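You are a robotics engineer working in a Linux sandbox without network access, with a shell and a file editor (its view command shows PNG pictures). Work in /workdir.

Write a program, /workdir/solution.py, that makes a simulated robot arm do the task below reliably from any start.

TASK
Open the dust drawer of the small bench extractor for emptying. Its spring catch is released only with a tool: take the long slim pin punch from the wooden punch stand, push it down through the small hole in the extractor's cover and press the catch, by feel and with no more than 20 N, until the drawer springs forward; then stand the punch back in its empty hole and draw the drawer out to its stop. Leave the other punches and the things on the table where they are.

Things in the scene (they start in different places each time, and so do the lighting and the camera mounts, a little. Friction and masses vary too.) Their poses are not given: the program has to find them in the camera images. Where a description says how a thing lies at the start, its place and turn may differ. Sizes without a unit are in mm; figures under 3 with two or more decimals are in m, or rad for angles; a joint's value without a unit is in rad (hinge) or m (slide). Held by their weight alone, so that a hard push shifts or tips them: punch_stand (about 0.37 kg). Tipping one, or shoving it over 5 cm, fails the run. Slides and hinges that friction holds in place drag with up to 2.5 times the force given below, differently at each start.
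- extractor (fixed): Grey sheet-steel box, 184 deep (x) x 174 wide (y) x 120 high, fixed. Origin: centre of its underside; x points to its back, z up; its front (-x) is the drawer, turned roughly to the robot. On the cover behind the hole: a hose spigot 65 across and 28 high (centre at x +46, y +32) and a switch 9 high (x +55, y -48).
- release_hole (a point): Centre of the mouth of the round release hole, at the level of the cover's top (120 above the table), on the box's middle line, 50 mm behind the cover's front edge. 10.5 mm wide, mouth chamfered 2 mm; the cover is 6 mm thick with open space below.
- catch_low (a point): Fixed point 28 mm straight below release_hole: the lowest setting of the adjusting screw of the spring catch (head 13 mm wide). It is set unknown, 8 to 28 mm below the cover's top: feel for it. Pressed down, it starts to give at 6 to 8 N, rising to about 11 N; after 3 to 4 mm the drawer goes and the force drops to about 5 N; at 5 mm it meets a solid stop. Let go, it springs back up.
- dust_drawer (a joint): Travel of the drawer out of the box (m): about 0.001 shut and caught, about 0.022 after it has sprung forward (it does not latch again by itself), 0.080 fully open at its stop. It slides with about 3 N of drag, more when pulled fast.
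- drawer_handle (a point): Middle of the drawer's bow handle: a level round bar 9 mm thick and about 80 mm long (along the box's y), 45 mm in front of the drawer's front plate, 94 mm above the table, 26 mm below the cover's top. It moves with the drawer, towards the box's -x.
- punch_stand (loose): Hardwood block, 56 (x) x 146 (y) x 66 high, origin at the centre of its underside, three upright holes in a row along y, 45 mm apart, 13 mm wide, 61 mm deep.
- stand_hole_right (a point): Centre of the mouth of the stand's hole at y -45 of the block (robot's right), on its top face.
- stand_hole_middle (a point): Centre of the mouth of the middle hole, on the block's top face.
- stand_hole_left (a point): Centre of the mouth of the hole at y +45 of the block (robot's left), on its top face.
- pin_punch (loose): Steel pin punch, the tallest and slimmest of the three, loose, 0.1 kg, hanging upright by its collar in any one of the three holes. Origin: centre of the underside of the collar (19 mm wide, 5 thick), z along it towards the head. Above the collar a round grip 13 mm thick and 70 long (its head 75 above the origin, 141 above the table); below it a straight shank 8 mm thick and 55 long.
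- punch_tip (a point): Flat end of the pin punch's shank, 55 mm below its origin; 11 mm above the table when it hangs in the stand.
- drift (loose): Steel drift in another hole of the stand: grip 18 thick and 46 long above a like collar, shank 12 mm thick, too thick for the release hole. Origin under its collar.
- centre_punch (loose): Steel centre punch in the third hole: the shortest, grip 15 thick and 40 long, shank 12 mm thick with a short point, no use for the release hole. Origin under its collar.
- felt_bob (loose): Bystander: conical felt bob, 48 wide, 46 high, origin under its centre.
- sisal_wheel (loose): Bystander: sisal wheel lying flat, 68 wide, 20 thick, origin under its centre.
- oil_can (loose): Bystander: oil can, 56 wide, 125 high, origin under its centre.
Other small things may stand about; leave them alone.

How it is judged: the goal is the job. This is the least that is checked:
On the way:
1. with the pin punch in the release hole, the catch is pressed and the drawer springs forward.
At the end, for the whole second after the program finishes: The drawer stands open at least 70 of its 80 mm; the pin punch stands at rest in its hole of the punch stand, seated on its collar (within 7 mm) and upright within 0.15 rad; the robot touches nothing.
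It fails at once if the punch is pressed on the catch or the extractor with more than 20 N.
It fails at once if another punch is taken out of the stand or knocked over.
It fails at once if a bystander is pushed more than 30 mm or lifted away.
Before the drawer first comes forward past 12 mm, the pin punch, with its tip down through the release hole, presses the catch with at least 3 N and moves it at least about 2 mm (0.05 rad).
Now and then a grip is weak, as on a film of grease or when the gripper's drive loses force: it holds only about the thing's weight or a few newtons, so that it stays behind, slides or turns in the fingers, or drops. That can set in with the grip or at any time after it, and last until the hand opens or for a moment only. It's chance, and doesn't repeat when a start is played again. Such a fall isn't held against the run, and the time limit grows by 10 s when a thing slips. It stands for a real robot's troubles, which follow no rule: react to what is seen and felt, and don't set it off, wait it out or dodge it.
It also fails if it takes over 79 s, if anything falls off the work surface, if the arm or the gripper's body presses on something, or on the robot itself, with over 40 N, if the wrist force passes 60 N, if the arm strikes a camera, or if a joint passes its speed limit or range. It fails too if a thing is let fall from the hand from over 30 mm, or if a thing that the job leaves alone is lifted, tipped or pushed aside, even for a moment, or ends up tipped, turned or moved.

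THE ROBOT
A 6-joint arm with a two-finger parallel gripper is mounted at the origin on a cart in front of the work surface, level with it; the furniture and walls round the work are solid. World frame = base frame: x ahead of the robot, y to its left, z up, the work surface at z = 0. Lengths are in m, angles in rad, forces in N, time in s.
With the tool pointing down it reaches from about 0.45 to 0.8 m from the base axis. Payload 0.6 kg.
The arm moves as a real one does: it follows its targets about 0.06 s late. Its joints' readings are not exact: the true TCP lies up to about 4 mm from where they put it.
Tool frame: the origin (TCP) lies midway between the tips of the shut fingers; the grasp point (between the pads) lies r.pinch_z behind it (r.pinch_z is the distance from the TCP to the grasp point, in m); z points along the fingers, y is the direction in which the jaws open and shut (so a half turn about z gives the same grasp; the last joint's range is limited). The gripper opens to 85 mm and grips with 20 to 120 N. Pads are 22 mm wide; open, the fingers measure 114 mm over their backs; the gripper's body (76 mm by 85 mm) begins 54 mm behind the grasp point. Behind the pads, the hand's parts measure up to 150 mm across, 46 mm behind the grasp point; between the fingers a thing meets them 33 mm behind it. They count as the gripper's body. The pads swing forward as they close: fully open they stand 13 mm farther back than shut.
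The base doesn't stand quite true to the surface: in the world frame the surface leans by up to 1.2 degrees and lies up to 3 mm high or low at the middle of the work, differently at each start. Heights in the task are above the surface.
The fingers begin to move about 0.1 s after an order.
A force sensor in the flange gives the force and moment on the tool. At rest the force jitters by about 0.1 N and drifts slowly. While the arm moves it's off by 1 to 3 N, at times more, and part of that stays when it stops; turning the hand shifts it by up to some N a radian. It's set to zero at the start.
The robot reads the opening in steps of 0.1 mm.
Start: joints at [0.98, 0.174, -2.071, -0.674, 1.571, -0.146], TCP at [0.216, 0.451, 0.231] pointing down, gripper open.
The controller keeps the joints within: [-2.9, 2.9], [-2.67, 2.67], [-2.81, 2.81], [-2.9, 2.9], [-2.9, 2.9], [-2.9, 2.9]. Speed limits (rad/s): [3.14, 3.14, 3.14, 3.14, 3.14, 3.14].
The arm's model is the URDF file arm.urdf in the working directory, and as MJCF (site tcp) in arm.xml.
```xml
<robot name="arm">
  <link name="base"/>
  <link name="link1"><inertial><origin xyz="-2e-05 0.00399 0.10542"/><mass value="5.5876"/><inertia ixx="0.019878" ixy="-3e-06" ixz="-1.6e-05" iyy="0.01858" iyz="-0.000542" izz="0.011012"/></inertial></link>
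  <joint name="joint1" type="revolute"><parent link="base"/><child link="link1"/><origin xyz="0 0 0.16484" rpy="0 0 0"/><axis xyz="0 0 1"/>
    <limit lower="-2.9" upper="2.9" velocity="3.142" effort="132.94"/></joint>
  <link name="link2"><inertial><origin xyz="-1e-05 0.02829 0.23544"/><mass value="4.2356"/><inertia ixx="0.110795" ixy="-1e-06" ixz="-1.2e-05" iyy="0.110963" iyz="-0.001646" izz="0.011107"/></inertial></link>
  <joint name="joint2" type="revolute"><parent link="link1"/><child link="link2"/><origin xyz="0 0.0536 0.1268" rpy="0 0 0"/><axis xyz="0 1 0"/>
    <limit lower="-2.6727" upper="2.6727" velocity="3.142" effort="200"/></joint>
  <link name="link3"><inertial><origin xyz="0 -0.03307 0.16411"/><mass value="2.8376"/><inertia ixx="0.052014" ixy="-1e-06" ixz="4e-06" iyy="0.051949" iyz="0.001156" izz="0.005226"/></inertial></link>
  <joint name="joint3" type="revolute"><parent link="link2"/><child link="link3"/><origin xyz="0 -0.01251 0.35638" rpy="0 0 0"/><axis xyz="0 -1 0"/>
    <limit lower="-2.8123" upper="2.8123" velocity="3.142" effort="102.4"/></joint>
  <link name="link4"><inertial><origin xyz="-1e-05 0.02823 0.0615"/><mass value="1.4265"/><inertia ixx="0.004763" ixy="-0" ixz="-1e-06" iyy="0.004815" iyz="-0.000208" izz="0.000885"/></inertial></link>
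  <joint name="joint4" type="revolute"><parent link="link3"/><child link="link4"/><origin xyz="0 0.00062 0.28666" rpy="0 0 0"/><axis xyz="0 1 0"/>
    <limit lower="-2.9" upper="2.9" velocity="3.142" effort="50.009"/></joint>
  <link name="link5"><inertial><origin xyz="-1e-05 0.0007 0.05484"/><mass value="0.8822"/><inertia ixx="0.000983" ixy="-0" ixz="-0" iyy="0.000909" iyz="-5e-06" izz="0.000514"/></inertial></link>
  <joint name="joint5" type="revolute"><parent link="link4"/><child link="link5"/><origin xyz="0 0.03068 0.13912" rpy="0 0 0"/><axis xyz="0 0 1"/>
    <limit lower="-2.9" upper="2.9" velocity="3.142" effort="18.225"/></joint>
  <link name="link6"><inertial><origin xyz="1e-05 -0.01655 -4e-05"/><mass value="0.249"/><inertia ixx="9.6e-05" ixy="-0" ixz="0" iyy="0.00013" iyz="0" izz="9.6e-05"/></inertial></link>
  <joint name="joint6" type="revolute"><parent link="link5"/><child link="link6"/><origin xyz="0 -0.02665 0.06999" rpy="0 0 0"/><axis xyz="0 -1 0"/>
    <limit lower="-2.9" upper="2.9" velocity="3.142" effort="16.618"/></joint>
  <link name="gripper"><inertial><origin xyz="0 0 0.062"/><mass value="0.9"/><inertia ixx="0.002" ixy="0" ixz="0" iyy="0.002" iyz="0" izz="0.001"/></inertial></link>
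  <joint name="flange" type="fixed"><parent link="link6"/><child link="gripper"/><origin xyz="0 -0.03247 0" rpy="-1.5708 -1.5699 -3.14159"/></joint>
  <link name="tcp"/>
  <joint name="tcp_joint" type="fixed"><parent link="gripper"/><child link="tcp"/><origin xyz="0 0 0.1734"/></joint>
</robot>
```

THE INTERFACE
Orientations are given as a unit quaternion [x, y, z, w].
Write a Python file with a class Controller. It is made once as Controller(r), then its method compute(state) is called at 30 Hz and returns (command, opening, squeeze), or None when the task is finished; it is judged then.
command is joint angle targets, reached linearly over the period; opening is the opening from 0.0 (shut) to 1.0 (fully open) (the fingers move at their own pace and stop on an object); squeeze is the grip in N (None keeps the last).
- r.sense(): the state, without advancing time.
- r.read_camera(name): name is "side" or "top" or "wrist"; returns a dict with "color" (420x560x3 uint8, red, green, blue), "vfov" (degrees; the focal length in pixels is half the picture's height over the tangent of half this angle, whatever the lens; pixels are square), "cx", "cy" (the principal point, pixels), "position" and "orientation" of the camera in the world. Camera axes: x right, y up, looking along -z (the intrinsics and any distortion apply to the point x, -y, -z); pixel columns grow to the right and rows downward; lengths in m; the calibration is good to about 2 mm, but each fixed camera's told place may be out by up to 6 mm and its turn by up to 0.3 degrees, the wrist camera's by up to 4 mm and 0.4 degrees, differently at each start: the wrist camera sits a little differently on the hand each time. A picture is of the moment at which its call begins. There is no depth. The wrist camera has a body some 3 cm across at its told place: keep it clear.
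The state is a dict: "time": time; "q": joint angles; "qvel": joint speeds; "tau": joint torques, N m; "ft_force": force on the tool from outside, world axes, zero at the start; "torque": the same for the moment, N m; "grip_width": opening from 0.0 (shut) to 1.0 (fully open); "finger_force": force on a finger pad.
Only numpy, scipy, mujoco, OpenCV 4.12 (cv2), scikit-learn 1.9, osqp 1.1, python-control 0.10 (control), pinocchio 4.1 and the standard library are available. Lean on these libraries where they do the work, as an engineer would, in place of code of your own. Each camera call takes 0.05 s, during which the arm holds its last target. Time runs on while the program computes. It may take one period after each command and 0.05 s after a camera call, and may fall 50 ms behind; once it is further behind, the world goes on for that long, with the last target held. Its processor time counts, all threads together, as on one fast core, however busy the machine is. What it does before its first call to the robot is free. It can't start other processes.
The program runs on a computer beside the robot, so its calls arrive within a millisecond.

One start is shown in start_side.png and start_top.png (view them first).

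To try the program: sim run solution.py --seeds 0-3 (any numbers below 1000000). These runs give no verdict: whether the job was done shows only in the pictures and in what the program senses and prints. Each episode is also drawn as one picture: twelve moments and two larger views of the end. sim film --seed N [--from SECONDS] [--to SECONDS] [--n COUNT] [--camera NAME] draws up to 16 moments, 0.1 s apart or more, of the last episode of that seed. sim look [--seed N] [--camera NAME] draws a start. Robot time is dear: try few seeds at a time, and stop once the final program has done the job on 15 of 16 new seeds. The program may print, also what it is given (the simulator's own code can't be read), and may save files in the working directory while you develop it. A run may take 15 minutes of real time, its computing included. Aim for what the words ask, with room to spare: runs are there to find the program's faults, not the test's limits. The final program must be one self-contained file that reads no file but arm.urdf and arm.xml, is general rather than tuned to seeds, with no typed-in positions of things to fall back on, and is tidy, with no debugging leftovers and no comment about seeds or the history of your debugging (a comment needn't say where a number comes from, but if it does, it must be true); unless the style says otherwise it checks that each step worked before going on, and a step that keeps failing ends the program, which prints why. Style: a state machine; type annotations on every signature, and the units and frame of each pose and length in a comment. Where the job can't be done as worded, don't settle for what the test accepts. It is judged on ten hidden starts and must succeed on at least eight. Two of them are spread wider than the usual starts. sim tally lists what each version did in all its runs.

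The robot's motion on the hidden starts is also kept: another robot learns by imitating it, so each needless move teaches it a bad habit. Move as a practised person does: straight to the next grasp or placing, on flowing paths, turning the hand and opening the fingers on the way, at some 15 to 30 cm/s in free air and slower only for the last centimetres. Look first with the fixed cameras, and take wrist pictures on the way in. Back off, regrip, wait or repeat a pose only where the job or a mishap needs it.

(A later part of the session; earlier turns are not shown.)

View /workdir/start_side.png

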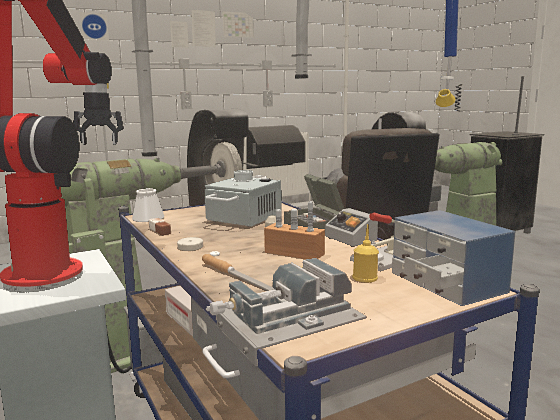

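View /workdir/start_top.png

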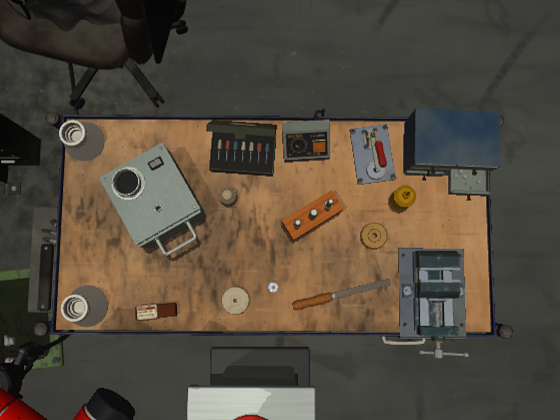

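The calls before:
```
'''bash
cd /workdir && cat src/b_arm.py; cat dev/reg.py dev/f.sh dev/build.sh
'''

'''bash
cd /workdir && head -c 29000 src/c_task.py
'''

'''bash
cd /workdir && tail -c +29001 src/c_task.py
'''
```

```text

# --------------------------------------------------------------------------------------- arm

PERIOD = 1 / 30  # s
FREE_SPEED = 0.28  # m/s in free air
LOOK_SPEED = 0.04  # m/s while a wrist picture is taken, as the arm holds its target meanwhile
TURN_SPEED = 1.3  # rad/s of the hand
JOINT_SPEED = 2.4  # rad/s
SERVO_GIVE = np.array([4e-4, 3e-4, 3e-4, 0, 0, 0])  # rad per N m, from logged tracking errors
JOINT_LIMITS = np.array([2.9, 2.67, 2.81, 2.9, 2.9, 2.9])  # rad
WRIST_RANGE = 2.72  # rad of the last joint that goals may use
REACH = (0.40, 0.78)  # m from the base's axis, hand pointing down
HALF_TURN = make_pose(turn=np.pi * UP)

Motion = Generator[None, None, bool]  # yields once per period; False if a guard stopped it


def rounded_path(corners: Sequence[Array], radius: float) -> Array:
    """Points (m) about 1 mm apart along a polyline, each corner cut from up to `radius` (m)."""
    corners = [corners[0], *(b for a, b in zip(corners, corners[1:]) if norm(b - a) > 1e-5)]
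    pieces = [corners[0][None]]
    share = np.linspace(0, 1, 60)[:, None]
    for before, corner, after in zip(corners, corners[1:], corners[2:]):
        room = norm(after - corner) * (0.9 if after is corners[-1] else 0.5)
        entry = corner + unit(before - corner) * min(radius, norm(pieces[-1][-1] - corner))
        leave = corner + unit(after - corner) * min(radius, room)
        pieces.append((1 - share) ** 2 * entry + 2 * share * (1 - share) * corner + share ** 2 * leave)
    points = np.vstack([*pieces, corners[-1]])
    along = np.r_[0, np.cumsum(norm(np.diff(points, axis=0), axis=1))]
    even = np.linspace(0, along[-1], max(3, round(along[-1] / 0.001)))
    return np.column_stack([np.interp(even, along, axis) for axis in points.T])


class Arm:
    """Kinematics, the hand's target, and smooth ways of moving that target."""

    def __init__(self) -> None:
        self.model = mujoco.MjModel.from_xml_path("arm.xml")
        self.data = mujoco.MjData(self.model)
        self.state: dict[str, Any] = {}
        self.joints = np.zeros(6)  # rad, at the target
        self.joint_step = np.zeros(6)  # rad, in the last period
        self.hand = np.eye(4)  # measured pose of the tool, world
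        self.target = np.eye(4)  # wanted pose of the tool, world
        self.velocity = np.zeros(3)  # m/s of the target, world
        self.trim = np.zeros(3)  # m, world, added to the target against joint friction
        self.recent: deque[Array] = deque(maxlen=3)  # m, world, targets not yet reached
        self.forces: deque[Array] = deque(maxlen=6)  # N, world, latest readings
        self.tare = np.zeros(3)  # N, world
        self.wanted_gap = FULL_OPENING  # m
        self.squeeze = 40.0  # N

    @property
    def gap(self) -> float:
        """Measured gap (m) between the pads."""
        return self.state["grip_width"] * FULL_OPENING

    @property
    def force(self) -> Array:
        """Force (N, world) on the tool since the last zeroing."""
        return self.forces[-1] - self.tare

    def zero_force(self) -> None:
        self.tare = np.median(self.forces, axis=0)

    def forward(self, joints: Array) -> Array:
        """Pose (world) of the tool at the joint angles (rad)."""
        self.data.qpos[:] = joints
        mujoco.mj_kinematics(self.model, self.data)
        pose = make_pose(self.data.site_xpos[0])
        pose[:3, :3] = self.data.site_xmat[0].reshape(3, 3)
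        return pose

    def inverse(self, pose: Array, joints: Array) -> Array:
        """Joint angles (rad) for a tool pose (world), by damped Newton steps from a guess."""
        jacobian = np.zeros((6, 6))
        for _ in range(3):
            now = self.forward(joints)
            mujoco.mj_comPos(self.model, self.data)
            mujoco.mj_jacSite(self.model, self.data, jacobian[:3], jacobian[3:], 0)
            error = np.r_[pose[:3, 3] - now[:3, 3], turn_of(pose @ inv(now))]
            change = jacobian.T @ np.linalg.solve(jacobian @ jacobian.T + 1e-5 * np.eye(6), error)
            joints = joints + change * min(1, 0.4 / max(abs(change).max(), 1e-9))
        return joints

    def wrist_at(self, pose: Array) -> float:
        """About the last joint's angle (rad) after the shorter turn to a downward pose (world)."""
        swing = math.atan2(pose[1, 3], pose[0, 3]) - math.atan2(self.target[1, 3], self.target[0, 3])
        return float(self.joints[5] + swing - turn_of(pose @ inv(self.target))[2])

    def either_grasp(self, pose: Array) -> Array:
        """A tool pose (world) or its half turn about z: the nearer one that the wrist allows."""
        near, far = sorted((pose, pose @ HALF_TURN),
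                           key=lambda option: norm(turn_of(option @ inv(self.target))))
        slack = 0.12 if norm(turn_of(near @ inv(self.target))) < 0.25 else 0  # rad, once turned
        return near if abs(self.wrist_at(near)) < WRIST_RANGE + slack else far

    def can_take(self, pose: Array) -> bool:
        """Whether a downward tool pose (world) is in reach, the wrist turning either way round."""
        wrist = math.remainder(self.wrist_at(pose), 2 * math.pi)
        return abs(wrist) < WRIST_RANGE and REACH[0] < norm(pose[:2, 3]) < REACH[1]

    def sense(self, state: dict[str, Any]) -> None:
        self.hand = self.forward(state["q"])
        self.forces.append(state["ft_force"])
        if not self.state:
            self.joints, self.target = state["q"], self.hand.copy()
        self.state = state

    def command(self) -> tuple[Array, float, float]:
        """Joint targets (rad), opening (0 to 1) and squeeze (N) for this period."""
        if self.recent and norm(self.velocity) < 0.11:
            error = self.recent[0] - self.hand[:3, 3]
            sideways = across(error, unit(self.velocity)) * (1, 1, 0)
            self.trim = np.clip(self.trim + 0.15 * sideways, -0.002, 0.002)
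        else:
            self.trim = 0.9 * self.trim
        self.recent.append(self.target[:3, 3].copy())
        change = self.inverse(moved(self.target, self.trim), self.joints) - self.joints
        change *= min(1, JOINT_SPEED * PERIOD / max(abs(change).max(), 1e-9))
        torque = np.zeros(6)  # N m that the change of speed takes
        mujoco.mj_makeM(self.model, self.data)
        mujoco.mj_mulM(self.model, self.data, torque, (change - self.joint_step) / PERIOD ** 2)
        self.joint_step = change
        self.joints = np.clip(self.joints + change, 0.02 - JOINT_LIMITS, JOINT_LIMITS - 0.02)
        lead = np.clip(SERVO_GIVE * torque, -0.005, 0.005)
        return self.joints + lead, self.wanted_gap / FULL_OPENING, self.squeeze

    def creep(self, velocity: Array) -> Motion:
        """Move the target for one period at a velocity (m/s, world)."""
        self.velocity = velocity
        self.target = moved(self.target, velocity * PERIOD)
        yield
        return True

    def wait(self, duration: float) -> Motion:
        """Stand still for a duration (s)."""
        for _ in range(round(duration / PERIOD)):
            yield from self.creep(np.zeros(3))
        return True

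    def brake(self) -> Motion:
        while (speed := norm(self.velocity)) > 0.06:
            yield from self.creep(self.velocity * (1 - 0.06 / speed))
        self.velocity = np.zeros(3)
        return True

    def glide(self, goal: Array, via: Sequence[Array] = (), speed: float = FREE_SPEED,
              end_speed: float = 0.0, accel: float = 0.7, radius: float = 0.06,
              guard: Callable[[], bool] = lambda: False) -> Motion:
        """Flow from the present motion past points (m, world) to a tool pose (world).

        Speeds are in m/s, `accel` in m/s^2, the corners' `radius` in m. Brakes if `guard` holds.
        """
        start, pace = self.target, norm(self.velocity)
        lead = [start[:3, 3] + self.velocity * (pace / accel + PERIOD) / 2] if pace > 0.03 else []
        path = rounded_path([start[:3, 3], *lead, *via, goal[:3, 3]], radius)
        along = np.r_[0, np.cumsum(norm(np.diff(path, axis=0), axis=1))] + 1e-9 * np.arange(len(path))
        turn, length, ds = turn_of(goal @ inv(start)), along[-1], along[1]
        if abs(self.wrist_at(goal)) > JOINT_LIMITS[5] and abs(turn[2]) > 0.5:
            turn -= 2 * np.pi * unit(turn)
        speed = min(speed, TURN_SPEED * length / max(norm(turn), 1e-6) / 1.5)
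        bend = np.pad(norm(np.diff(path, 2, axis=0), axis=1) / ds ** 2, 1, "edge")
        limit = np.minimum(speed, np.sqrt(1.5 * accel / (bend + 1e-6)))
        limit[-1] = min(end_speed, speed)
        limit = np.sqrt(np.minimum.accumulate((limit ** 2 + 2 * accel * along)[::-1])[::-1]
                        - 2 * accel * along + 1e-12)
        done = 0.0
        while done < length:
            if guard():
                yield from self.brake()
                return False
            allowed = np.interp(done + pace * PERIOD / 2, along, limit)
            pace = max(min(pace + accel * PERIOD, allowed), pace - 2 * accel * PERIOD, min(speed, 0.008))
            done += pace * PERIOD
            share = min(done / length, 1.0)
            pose = make_pose(turn=turn * share ** 2 * (3 - 2 * share)) @ start
            pose[:3, 3] = [np.interp(done, along, axis) for axis in path.T]
            self.velocity = unit(pose[:3, 3] - self.target[:3, 3]) * pace
            if end_speed and done > length:
                pose[:3, 3] += unit(self.velocity) * (done - length)
            self.target = pose
            yield
        if not end_speed:
            self.velocity = np.zeros(3)
        return True

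    def set_fingers(self, gap: float) -> Motion:
        """Stand still and move the fingers towards a gap (m), until they are there or stop."""
        self.wanted_gap, self.velocity = gap, np.zeros(3)
        gaps: deque[float] = deque(maxlen=3)
        for tick in range(60):
            yield
            gaps.append(self.gap)
            if abs(self.gap - gap) < 0.002 or (tick > 7 and np.ptp(gaps) < 0.00025):
                break
        return True

from an import *
from k import D
import solution,glob
# fixed-camera and calibration regression on every recorded start
N=len(glob.glob('data/run_*'));bad=0
sup=[];_f=solution.fit_pose
def fp(*a,**k):
    r=_f(*a,**k);sup.append(r[1]);return r
solution.fit_pose=fp
for d in D:
    sup.clear();t=survey_bench(View.of(d['top']));m=calibrate_mount(View.of(d['wrist']),arm.forward(d['state']['q']));print(np.round(sup,2),end=' ')
print()
for n in range(2,N):
    S,P=load(n);mount=calibrate_mount(View.of(P[2]),arm.forward(P[2]['st']['q']))
    for p in P[3:]: p['mem']['mount']=mount
    sup.clear();st,b=survey_bench(View.of(P[0]));g=tallest_hole(View.of(P[1]),st);v,h=vw(P[3]);s,k=locate_stand(v,st)
    sc={o:edge_score(v,Cue(v.grey,.4,lambda p:outline(v,p,punches_in(o))),s,1.5) for o in itertools.permutations(range(3))}
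    mg=max(sc.values())-max(x for o,x in sc.items() if o.index(0)!=k)
    seats=[(outline_scores(v,o)+.3*groove_scores(v,o)).max() for o in [variations(s@make_pose(hh),0,x=spread(.0025,.0005),y=spread(.0025,.0005)) for hh in STAND_HOLES]]
    o=''
    for p in P:
        if p['tag']=='bring_over_hole' and p['mem']['at_box'] and p['st']['grip_width']>.1:
            v,h=vw(p);v.hidden+=[apply(h@p['mem']['held'],x) for x in (*PIN_TOP,PIN_SHANK)];bb=locate_box(v,b);o=(apply(bb,RELEASE_HOLE)-apply(b,RELEASE_HOLE))*1000;o=o.round(1);break
    print(n,g,k,round(mg,2),np.round(seats,2),np.round(sup,2),((s-st)[:3,3]*1000).round(1),o)
# usage: f.sh seed "fault"
cd /workdir; f=dev/fault_$1.py; (cat dev/wrap.py; echo "FAULT=$2"; cat dev/fault_tail.py) > $f; echo "== $2"; sim run $f --seeds $1 | grep -v "drawn\|printed\|^1 run" | sed 's/peaks (forces.*limit)//'; rm $f
cd /workdir; cat src/a_vision.py src/b_arm.py src/c_task.py > solution.py; cat solution.py dev/wrap_tail.py > dev/wrap.py
```

```text

# -------------------------------------------------------------------------------------- task

GRASP_HEIGHT = HEAD - 0.044  # m, of the TCP in the punch frame: the head stays clear of the palm
WIDE_GAP = 0.040  # m between the pads on the way to the punch
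NARROW_GAP = 0.028  # m between the pads round the punch or the handle
PUNCH_SQUEEZE = 50.0  # N
HANDLE_SQUEEZE = 25.0  # N
LOOK_HEIGHT = 0.045  # m of the tip over a hole: more than the punch can slide without falling out
CARRY_HEIGHT = 0.190  # m of the tip or the empty fingers over the bench
HOLE_SPEED = 0.09  # m/s with the shank in a hole
HOLE_ACCEL = 0.3  # m/s^2 likewise
PRESS_LIMIT = 14.5  # N
SPRUNG_TRAVEL = 0.022  # m
CATCH_REACH = 0.034  # m under the cover's top: the lowest catch, pressed to its stop
PIVOT_HEIGHT = 0.055  # m, punch frame, where a lying punch is gripped to be stood up
PIVOT_SQUEEZE = 2.0  # N on a pad, which lets it turn but not slide
SEARCH_HEIGHT = 0.26  # m of the TCP over the bench
MAX_SETBACKS = 4  # of one kind


class Step(Enum):
    SURVEY = auto()
    APPROACH = auto()
    GRIP = auto()
    LIFT = auto()
    CARRY = auto()
    PRESS = auto()
    CARRY_BACK = auto()
    STOW = auto()
    REACH = auto()
    PULL = auto()
    SET_DOWN = auto()
    REGRIP = auto()
    SEARCH = auto()
    MOVE_CLEAR = auto()
    RAISE_UP = auto()
    DONE = auto()


Action = Generator[None, None, Step]  # yields once per period and returns the next step


def raising_arc(punch: Array) -> Array:
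    """Shifts (m, world) of the pivot of a lying punch (world) as it is stood up about its tip."""
    angle = np.linspace(0, np.pi / 2, 12)[:, None]
    level = unit(punch[:3, 2] * (1, 1, 0))
    return (SHANK + PIVOT_HEIGHT) * ((np.cos(angle) - 1) * level + np.sin(angle) * UP)


class Controller:
    """State machine: each step is the method of its name, which checks its own outcome."""

    def __init__(self, r: Any) -> None:
        self.robot = r
        self.arm = Arm()
        self.step = Step.SURVEY
        self.action = self.survey()
        self.setbacks: Counter[str] = Counter()
        self.overview: View  # from the top camera, before the arm moves in
        self.mount = np.eye(4)  # wrist camera, tool frame
        self.stand = np.eye(4)  # world
        self.box = np.eye(4)  # world
        self.punch = np.eye(4)  # world, where it rests when it is to be gripped
        self.held = np.eye(4)  # punch, tool frame, while it is in the hand
        self.hole = 0  # index of the punch's own hole in STAND_HOLES
        self.at_box = False  # whether the hole in use is the release hole rather than that one
        self.obstacles = np.zeros(0)  # m over the bench, on the BENCH_PLAN, after a fall
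        self.catch_depth: Optional[float] = None  # m under the cover's top, once felt
        self.travel = 0.0  # m, of the drawer

    def compute(self, state: dict[str, Any]) -> Optional[tuple[Array, float, float]]:
        self.arm.sense(state)
        while self.step is not Step.DONE:
            try:
                next(self.action)
                return self.arm.command()
            except StopIteration as finished:
                self.step = finished.value
                if self.step is not Step.DONE:
                    self.action = getattr(self, self.step.name.lower())()
        return None

    def setback(self, why: str, remedy: Step) -> Step:
        """Go on with a remedy, or give up if the same thing keeps going wrong."""
        self.setbacks[why] += 1
        if self.setbacks[why] > MAX_SETBACKS:
            print(f"Giving up: {why}, {self.setbacks[why]} times.")
            return Step.DONE
        print(f"{why}: going on with {remedy.name}.")
        return remedy

    def step_back(self, why: str) -> float:
        """How much farther (m) to look from, after the looks that have failed for a reason."""
        return 0.015 * self.setbacks[why]

    # ---- what is known and seen

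    @property
    def sprung(self) -> bool:
        return self.travel > 0.004

    @property
    def mouth(self) -> Array:
        """Pose (world) of the mouth of the hole in use, z pointing out of it."""
        if self.at_box:
            return self.box @ make_pose(RELEASE_HOLE)
        return self.stand @ make_pose(STAND_HOLES[self.hole])

    @property
    def depth(self) -> float:
        """How far (m) the held punch's tip is under the mouth of the hole in use."""
        return -float(apply(inv(self.mouth) @ self.arm.hand @ self.held, TIP)[2])

    @property
    def push(self) -> float:
        """Force (N) on the tool out of the hole in use."""
        return float(self.arm.force @ self.mouth[:3, 2])

    def empty(self) -> bool:
        """Whether the shut fingers have nothing between them."""
        return self.arm.gap < 0.004

    def weak(self) -> bool:
        """Whether the grip is felt to have gone or lost its force."""
        return self.empty() or self.arm.state["finger_force"] < self.arm.squeeze / 2

    def hand_at_stand(self, height: float) -> Array:
        """Tool pose (world) at a height (m) over the hole in use, jaws across the stand's row."""
        return self.arm.either_grasp(
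            frame(apply(self.mouth, height * UP), -self.stand[:3, 2], self.stand[:3, 1]))

    def hand_over_hole(self, height: float) -> Array:
        """Tool pose (world) that holds the punch upright, its tip `height` (m) over the mouth."""
        heading = self.arm.target if self.at_box else self.hand_at_stand(height + SHANK + HEAD)
        punch = frame(apply(self.mouth, (height + SHANK) * UP), self.mouth[:3, 2], heading[:3, 0])
        return punch @ inv(self.held)

    def punch_grasp(self, punch: Array) -> Array:
        """Tool pose (world) for gripping the punch (world), turned as the hand is now."""
        return frame(apply(punch, GRASP_HEIGHT * UP), -punch[:3, 2], self.arm.target[:3, 0])

    def handle_grasp(self) -> Array:
        """Tool pose (world) with the handle's bar between the pads' ends."""
        below_bar = apply(self.box, HANDLE - (self.travel, 0, BAR_THICKNESS))
        return self.arm.either_grasp(frame(below_bar, -self.box[:3, 2], self.box[:3, 1]))

    def look(self) -> View:
        view = View.of(self.robot.read_camera("wrist"))
        view.pose = self.arm.hand @ self.mount
        view.hidden = [apply(self.arm.hand, solid) for solid in hand_solids(self.arm.gap)]
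        return view

    def check_grip(self, view: View) -> bool:
        """Whether the punch is seen or felt in the hand; follows it if it has slipped."""
        held = None if self.empty() else locate_held(view, self.arm.hand, self.held)
        if held is None:
            return not self.weak()
        self.held = held
        view.hidden = [*view.hidden, *(apply(self.arm.hand @ held, s) for s in (*PIN_TOP, PIN_SHANK))]
        return True

    def check_place(self, view: View) -> bool:
        """Whether the thing with the hole in use is seen; updates its pose."""
        if self.at_box:
            found = locate_box(view, self.box)
            self.box = self.box if found is None else found
        else:
            found = follow_stand(view, self.stand)
            self.stand = self.stand if found is None else found
        return found is not None

    def check_drawer(self, view: View) -> bool:
        """Whether the handle is seen; updates the drawer's travel."""
        travel = drawer_travel(view, self.box)
        self.travel = self.travel if travel is None else travel
        return travel is not None

    # ---- motions shared by steps

    def arch_to(self, goal: Array, height: float, radius: float,
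                guard: Callable[[], bool] = lambda: False) -> Motion:
        """Flow to a tool pose (world) over an arch whose top has the TCP at `height` (m, world),
        arriving slowly enough for a picture. Close by, go straight."""
        here, there = self.arm.target[:3, 3], goal[:3, 3]
        via = [np.r_[point[:2], max(height, point[2])] for point in (here, there)]
        return self.arm.glide(goal, via if norm((there - here)[:2]) > 0.025 else (),
                              end_speed=LOOK_SPEED, radius=radius, guard=guard)

    def bring_over_hole(self, again: Step, then: Step) -> Action:
        """Carry the punch to just above the hole in use, and look at both."""
        unseen = "the hole is not seen"
        goal = self.hand_over_hole(LOOK_HEIGHT + self.step_back(unseen))
        height = CARRY_HEIGHT + (goal[2, 3] - apply(goal @ self.held, TIP)[2])
        yield from self.arch_to(goal, height, 0.09, self.empty)
        view = self.look()
        if not self.check_grip(view):
            return self.setback("the punch has left the hand", Step.REGRIP)
        return then if self.check_place(view) else self.setback(unseen, again)

    def feel_down(self, speed: float) -> Motion:
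        """One period's creep (m/s) into the hole in use, giving way to sideways force."""
        axis = self.mouth[:3, 2]
        sideways = across(self.arm.force, axis)
        give = unit(sideways) * np.clip(0.002 * (norm(sideways) - 2.5), 0, 0.006)
        return self.arm.creep(give - speed * axis)

    def enter_hole(self, speed: float) -> Motion:
        """Put the tip through the mouth at a speed (m/s); back off if it meets the rim instead."""
        arm = self.arm
        if self.depth < -0.006:
            arm.zero_force()
            via = [self.hand_over_hole(0.018)[:3, 3]] if self.depth < -0.03 else []
            yield from arm.glide(self.hand_over_hole(0.004), via, 0.12, speed, HOLE_ACCEL,
                                 guard=lambda: self.push > 6 or self.empty())
            if self.push < 3:
                arm.zero_force()
        while self.depth < 0.004 and not self.empty():
            if self.push > 6:
                yield from arm.glide(self.hand_over_hole(0.012), speed=HOLE_SPEED)
                return False
            yield from self.feel_down(speed if self.push < 2.5 else 0.005)
        return True

    def lower_to_rest(self, depth: float) -> Motion:
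        """Lower the punch in its hole until it bears on something, at about `depth` (m)."""
        arm, axis = self.arm, self.mouth[:3, 2]
        ahead = depth - 0.003 + apply(inv(self.mouth) @ arm.target @ self.held, TIP)[2]
        if ahead > 0:
            yield from arm.glide(moved(arm.target, -ahead * axis), (), HOLE_SPEED, 0.012, HOLE_ACCEL,
                                 guard=lambda: self.push > 5)
        while self.push < 2.5 and self.depth < depth + 0.002:
            yield from self.feel_down(0.012)
        yield from arm.brake()
        return True

    # ---- the job

    def survey(self) -> Action:
        """Find the stand, the extractor and the pin punch, and calibrate the wrist camera."""
        top, side, wrist = (View.of(self.robot.read_camera(name)) for name in ("top", "side", "wrist"))
        things, mount = survey_bench(top), calibrate_mount(wrist, self.arm.hand)
        if things is None or mount is None:
            yield
            return self.setback("the stand, the extractor or the pads are not seen", Step.SURVEY)
        (self.stand, self.box), self.mount, self.overview = things, mount, top
        self.hole = tallest_hole(side, self.stand)
        return Step.APPROACH

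    def approach(self) -> Action:
        """Bring the open hand over the pin punch, jaws across the row, and look closely."""
        unseen = "the pin punch is not seen in the stand"
        self.at_box, self.arm.wanted_gap = False, WIDE_GAP
        yield from self.arch_to(self.hand_at_stand(HEAD + 0.025 + self.step_back(unseen)),
                                CARRY_HEIGHT + 0.035, 0.15)
        view = self.look()
        found = locate_stand(view, self.stand)
        if found is None:
            return self.setback(unseen, Step.APPROACH)
        self.stand, self.hole = found
        punch = locate_seated(view, self.mouth)
        if punch is None:
            return self.setback(unseen, Step.APPROACH)
        self.punch = punch
        return Step.GRIP

    def grip(self) -> Action:
        """Slide the open fingers down the resting punch and shut them."""
        arm, axis = self.arm, self.punch[:3, 2]
        goal = self.punch_grasp(self.punch)
        above = (arm.target[:3, 3] - goal[:3, 3]) @ axis
        arm.zero_force()
        if not (yield from arm.glide(goal, [goal[:3, 3] + 0.65 * above * axis], 0.15, accel=0.5,
                                     guard=lambda: norm(arm.force) > 12)):
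            yield from arm.glide(moved(arm.target, 0.02 * axis))
            return self.setback("the fingers met something", Step.REGRIP)
        arm.squeeze = PUNCH_SQUEEZE
        yield from arm.set_fingers(0)
        held = locate_gripped(self.look(), arm.hand, self.punch)
        if held is None or not -0.003 < arm.gap - GRIP_THICKNESS < 0:
            return self.setback("the punch is not between the pads", Step.REGRIP)
        if self.weak():
            return self.setback("the grip is weak", Step.REGRIP)
        self.held = held
        return Step.LIFT

    def lift(self) -> Action:
        """Draw the punch out of the hole in use and see that it has come along."""
        arm, gripped = self.arm, self.held
        goal = moved(arm.target, (self.depth + 0.012) * (arm.target @ self.held)[:3, 2])
        lifted = yield from arm.glide(goal, (), HOLE_SPEED, LOOK_SPEED, HOLE_ACCEL, guard=self.weak)
        if not self.check_grip(self.look()):
            return self.setback("the punch stayed behind", Step.REGRIP)
        if self.held is not gripped or self.weak():
            return self.setback("the punch slipped as it was lifted", Step.SET_DOWN)
        if not lifted:
            return self.setback("the grip faltered", Step.LIFT)
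        return Step.CARRY_BACK if self.sprung else Step.CARRY

    def carry(self) -> Action:
        self.at_box = True
        return self.bring_over_hole(Step.CARRY, Step.PRESS)

    def press(self) -> Action:
        """Feel for the catch, press until its force falls or it bottoms, and see the drawer go."""
        arm, gripped = self.arm, self.held
        if not (yield from self.enter_hole(0.012)):
            return self.setback("the tip met the cover", Step.CARRY)
        slack = max(apply(self.held, HEAD * UP)[2] - PALM, 0) + 0.003  # m that a weak grip lets the punch ride up
        peak, touch = 0.0, CATCH_REACH
        while self.push < PRESS_LIMIT and self.depth < CATCH_REACH + slack and not self.empty():
            peak = max(peak, self.push)
            touch = min(touch, self.depth) if self.push > 3 else touch
            if peak > 8.5 and self.push < peak - 2.7:
                break
            yield from self.feel_down(0.006 if peak > 3 else 0.02)
        yield from arm.wait(0.13)
        view = self.look()
        seen = self.check_grip(view)
        if self.check_drawer(view) and self.sprung:
            self.travel = SPRUNG_TRAVEL  # where it is on its way to
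        if not seen:
            return self.setback("the punch has left the hand", Step.REGRIP)
        self.catch_depth = touch if self.held is gripped else self.depth - 0.005 * self.sprung
        return Step.LIFT if self.sprung else self.setback("the drawer did not spring", Step.LIFT)

    def carry_back(self) -> Action:
        self.at_box = False
        return self.bring_over_hole(Step.CARRY_BACK, Step.STOW)

    def stow(self) -> Action:
        """Seat the punch in its hole of the stand and let go."""
        if not (yield from self.enter_hole(0.03)):
            return self.setback("the tip met the stand", Step.CARRY_BACK)
        yield from self.lower_to_rest(SHANK)
        if not self.check_grip(self.look()):
            return self.setback("the punch has left the hand", Step.REGRIP)
        if self.depth < SHANK - 0.012:
            return self.setback("the punch is not seated", Step.STOW if self.depth > 0.01 else Step.CARRY_BACK)
        yield from self.arm.set_fingers(NARROW_GAP)
        return Step.REACH if self.sprung else Step.REGRIP

    def reach(self) -> Action:
        """Bring the open hand over the drawer's handle and look at it."""
        self.arm.wanted_gap = NARROW_GAP
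        unseen = "the handle is not seen"
        goal = moved(self.handle_grasp(), (0.045 + self.step_back(unseen)) * UP)
        yield from self.arch_to(goal, CARRY_HEIGHT + 0.01, 0.06)
        if not self.check_drawer(self.look()):
            return self.setback(unseen, Step.REACH)
        return Step.PULL if self.sprung else self.setback("the drawer is still caught", Step.APPROACH)

    def pull(self) -> Action:
        """Grip the handle, draw the drawer until its stop is felt, let go and look."""
        arm, out = self.arm, -self.box[:3, 0]
        grasp = self.handle_grasp()
        arm.zero_force()
        if not (yield from arm.glide(grasp, [grasp[:3, 3] + 0.03 * UP], 0.15, accel=0.5,
                                     guard=lambda: norm(arm.force) > 12)):
            return self.setback("the fingers met the drawer", Step.REACH)
        arm.squeeze = HANDLE_SQUEEZE
        yield from arm.set_fingers(0)
        if not self.empty():
            to_stop = DRAWER_STOP - self.travel
            yield from arm.glide(moved(grasp, max(to_stop - 0.003, 0) * out), (), 0.15, 0.008, 0.4,
                                 guard=lambda: norm(arm.force) > 35)
            arm.zero_force()
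            while arm.force @ out > -3 and (arm.target - grasp)[:3, 3] @ out < to_stop + 0.005:
                yield from arm.creep(0.008 * out)
            yield from arm.creep(-0.03 * out)
        yield from arm.set_fingers(NARROW_GAP)
        yield from arm.glide(moved(arm.target, 0.045 * UP))
        if not self.check_drawer(self.look()) or self.travel < DRAWER_STOP - 0.004:
            return self.setback("the drawer is not seen at its stop", Step.PULL)
        print(f"Done: the punch is stowed and the drawer is {1000 * self.travel:.0f} mm open.")
        return Step.DONE

    # ---- after a slip

    def set_down(self) -> Action:
        """Rest a slipping punch in the hole in use, so that it can be gripped afresh."""
        arm = self.arm
        if not (yield from self.enter_hole(0.012)):
            return self.setback("the tip met the rim", Step.CARRY if self.at_box else Step.CARRY_BACK)
        yield from self.lower_to_rest((self.catch_depth or 0.008) if self.at_box else SHANK)
        for _ in range(20):  # a punch let go under load topples
            if self.push < 1:
                break
            yield from arm.creep(0.01 * self.mouth[:3, 2])
        return Step.REGRIP

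    def regrip(self) -> Action:
        """Open the hand and look for the punch in the hole below it, if there is one."""
        arm = self.arm
        yield from arm.set_fingers(WIDE_GAP)
        to_box, to_stand = (norm((mouth - arm.hand[:3, 3])[:2]) for mouth in self.both_holes())
        self.at_box = bool(to_box < to_stand)
        if min(to_box, to_stand) > 0.1:
            return Step.SEARCH
        if self.at_box:
            yield from arm.wait(0.5)  # it may be leaning over
        view = self.look()
        self.check_place(view)
        if self.at_box:
            self.check_drawer(view)
            punch = locate_leaning(view, self.mouth, self.catch_depth)
        else:
            punch = locate_seated(view, self.mouth)
        if punch is None:
            return Step.SEARCH
        self.punch = punch
        return Step.REACH if self.sprung and not self.at_box else Step.GRIP

    # ---- after a fall

    def both_holes(self) -> tuple[Array, Array]:
        """Mouths (m, world) of the release hole and of the punch's own hole."""
        return apply(self.box, RELEASE_HOLE), apply(self.stand, STAND_HOLES[self.hole])

    def lying_grasp(self, punch: Array, height: float) -> Array:
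        """Tool pose (world) astride a lying punch (world) at a height (m, punch frame) along it,
        the camera over its tip."""
        return frame(apply(punch, height * UP) - LYING_HEIGHT * UP, -UP, -punch[:3, 2])

    def has_room(self, points: Array) -> bool:
        """Whether points (m, world) keep clear of everything on the bench."""
        return is_clear(self.obstacles, points - (self.stand[2, 3] - 0.004) * UP)

    def fits(self, pose: Array) -> bool:
        """Whether the hand has the reach and the room for a downward tool pose (world)."""
        return self.has_room(apply(pose, HAND_POINTS)) and self.arm.can_take(pose)

    def can_raise(self, punch: Array) -> bool:
        """Whether the hand has the reach and the room to stand up a lying punch (world)."""
        grasp = self.lying_grasp(punch, PIVOT_HEIGHT)
        return all(self.fits(moved(grasp, shift)) for shift in raising_arc(punch))

    def search(self) -> Action:
        """Look for a fallen punch, first from where it fell, then along the way it was carried."""
        arm, why, holes = self.arm, "the fallen punch is not seen", self.both_holes()
        beyond_box = apply(self.box, RELEASE_HOLE + (-0.08, 0.14, 0))
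        spot = (arm.target[:3, 3], sum(holes) / 2, beyond_box, *holes)[self.setbacks[why]]
        yield from arm.glide(frame(np.r_[spot[:2], SEARCH_HEIGHT], -UP, arm.target[:3, 0]),
                             [np.r_[arm.target[:2, 3], SEARCH_HEIGHT]])
        yield from arm.wait(0.5)  # it may be bouncing
        view = self.look()
        punch = locate_lying(view, np.r_[spot[:2], self.stand[2, 3]], 0.27)
        if punch is None:
            punch = locate_lying(view, apply(self.box, COVER_HEIGHT * UP), 0.14)
        if punch is None:
            return self.setback(why, Step.REGRIP)
        self.punch, self.obstacles = punch, obstacle_heights(self.overview, self.box, self.travel)
        if self.can_raise(punch):
            return Step.RAISE_UP
        return self.setback("the fallen punch lies awkwardly", Step.MOVE_CLEAR)

    def grip_lying(self, grasp: Array) -> Motion:
        """Grip the lying punch at a tool pose (world), corrected by a look on the way down."""
        arm, planned = self.arm, self.punch
        arm.wanted_gap, arm.squeeze = NARROW_GAP, PUNCH_SQUEEZE
        spot = apply(planned, GROOVES.mean() * UP) - LYING_HEIGHT * UP
        over = np.r_[spot[:2] - 0.03 * grasp[:2, 0], max(0.17, spot[2] + 0.08)]
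        yield from self.arch_to(moved(grasp, over - grasp[:3, 3]), CARRY_HEIGHT, 0.06)
        punch = locate_lying(self.look(), spot, 0.05)
        if punch is None or norm(punch - planned) > 0.25:
            return False
        self.punch, grasp = punch, punch @ inv(planned) @ grasp
        arm.zero_force()
        via = [np.r_[grasp[:2, 3], over[2] - 0.03]]
        if not (yield from arm.glide(moved(grasp, 0.007 * UP), via, 0.12, 0.015, 0.4, 0.02,
                                     guard=lambda: norm(arm.force) > 8)):
            return False
        arm.zero_force()
        while arm.force[2] < 3 and arm.hand[2, 3] > grasp[2, 3] - 0.01:
            yield from arm.creep(-0.015 * UP)
        yield from arm.brake()
        yield from arm.glide(moved(arm.target, (arm.hand[2, 3] + 0.002 - arm.target[2, 3]) * UP))
        yield from arm.set_fingers(0)
        if self.empty():
            yield from arm.set_fingers(NARROW_GAP)
        return arm.wanted_gap == 0

    def free_place(self, grasp: Array) -> Optional[Array]:
        """The nearest tool pose (world) at which the lying punch, gripped at `grasp` (world), can
        be laid on bare bench with room to stand it up."""
        spots = BENCH_PLAN.points[::5, ::5][self.obstacles[::5, ::5] == 0]
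        spots = spots + (self.stand[2, 3] + LYING_HEIGHT + LYING_SLOPE * GROOVES.mean()) * UP
        surroundings = block((-LYING_HEIGHT,), spread(0.04, 0.02), spread(0.09, 0.015))
        heading = math.atan2(-grasp[1, 0], -grasp[0, 0])
        for spot in spots[np.argsort(norm(spots - self.punch[:3, 3], axis=1))]:
            for yaw in heading + np.array([0, -0.7, 0.7, -1.4, 1.4, np.pi]):
                place = frame(spot, unit(np.array([math.cos(yaw), math.sin(yaw), -LYING_SLOPE])), UP)
                goal = place @ inv(self.punch) @ grasp
                if self.has_room(apply(place, surroundings)) and self.can_raise(place) and self.fits(goal):
                    return goal
        return None

    def move_clear(self) -> Action:
        """Pick the fallen punch up wherever the fingers fit, and lay it down in the open."""
        arm = self.arm
        grasps = [self.lying_grasp(self.punch, height) @ flip for flip in (np.eye(4), HALF_TURN)
                  for height in (0.025, 0.045, 0.062, -0.02, -0.035, -0.048)]
        grasp = min(filter(self.fits, grasps), key=lambda g: round(abs(arm.wrist_at(g))), default=None)
        goal = None if grasp is None else self.free_place(grasp)
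        if goal is None:
            print("Giving up: the fallen punch lies where the hand has no room.")
            return Step.DONE
        if not (yield from self.grip_lying(grasp)):
            return self.setback("the fallen punch was missed", Step.SEARCH)
        arm.zero_force()
        if (yield from arm.glide(moved(arm.target, (CARRY_HEIGHT - arm.target[2, 3]) * UP),
                                 guard=lambda: norm(arm.force) > 15)):
            yield from arm.glide(moved(goal, (CARRY_HEIGHT - goal[2, 3]) * UP))
        else:
            goal = grasp
        arm.zero_force()
        yield from arm.glide(moved(goal, 0.005 * UP), speed=0.15, guard=lambda: arm.force[2] > 6)
        yield from arm.set_fingers(NARROW_GAP)
        return Step.SEARCH

    def raise_up(self) -> Action:
        """Hold the fallen punch lightly near its head and stand it up about its tip."""
        arm = self.arm
        if not (yield from self.grip_lying(self.lying_grasp(self.punch, PIVOT_HEIGHT))):
            return self.setback("the fallen punch was missed", Step.SEARCH)
        pivot = apply(inv(arm.hand) @ self.punch, PIVOT_HEIGHT * UP) * UP
        arc = arm.target[:3, 3] + raising_arc(self.punch)
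        arm.wanted_gap = GRIP_THICKNESS - 0.0004
        rising = arm.glide(moved(arm.target, arc[-1] - arc[0]), arc[1:-1], 0.1)
        for _ in itertools.chain(arm.wait(0.4), rising):
            arm.wanted_gap += np.clip(1e-5 * (arm.state["finger_force"] - PIVOT_SQUEEZE), -3e-5, 5e-5)
            yield
        yield from arm.set_fingers(0)
        yield from arm.glide(moved(arm.target, 0.01 * UP))
        upright = frame(pivot + PIVOT_HEIGHT * UP, -UP, np.eye(3)[0])
        held = None if self.empty() else search_held(self.look(), arm.hand, upright, spread(0.008, 0.002))
        if held is None:
            return self.setback("the fallen punch did not stand up", Step.REGRIP)
        self.held = held
        return Step.CARRY_BACK
```

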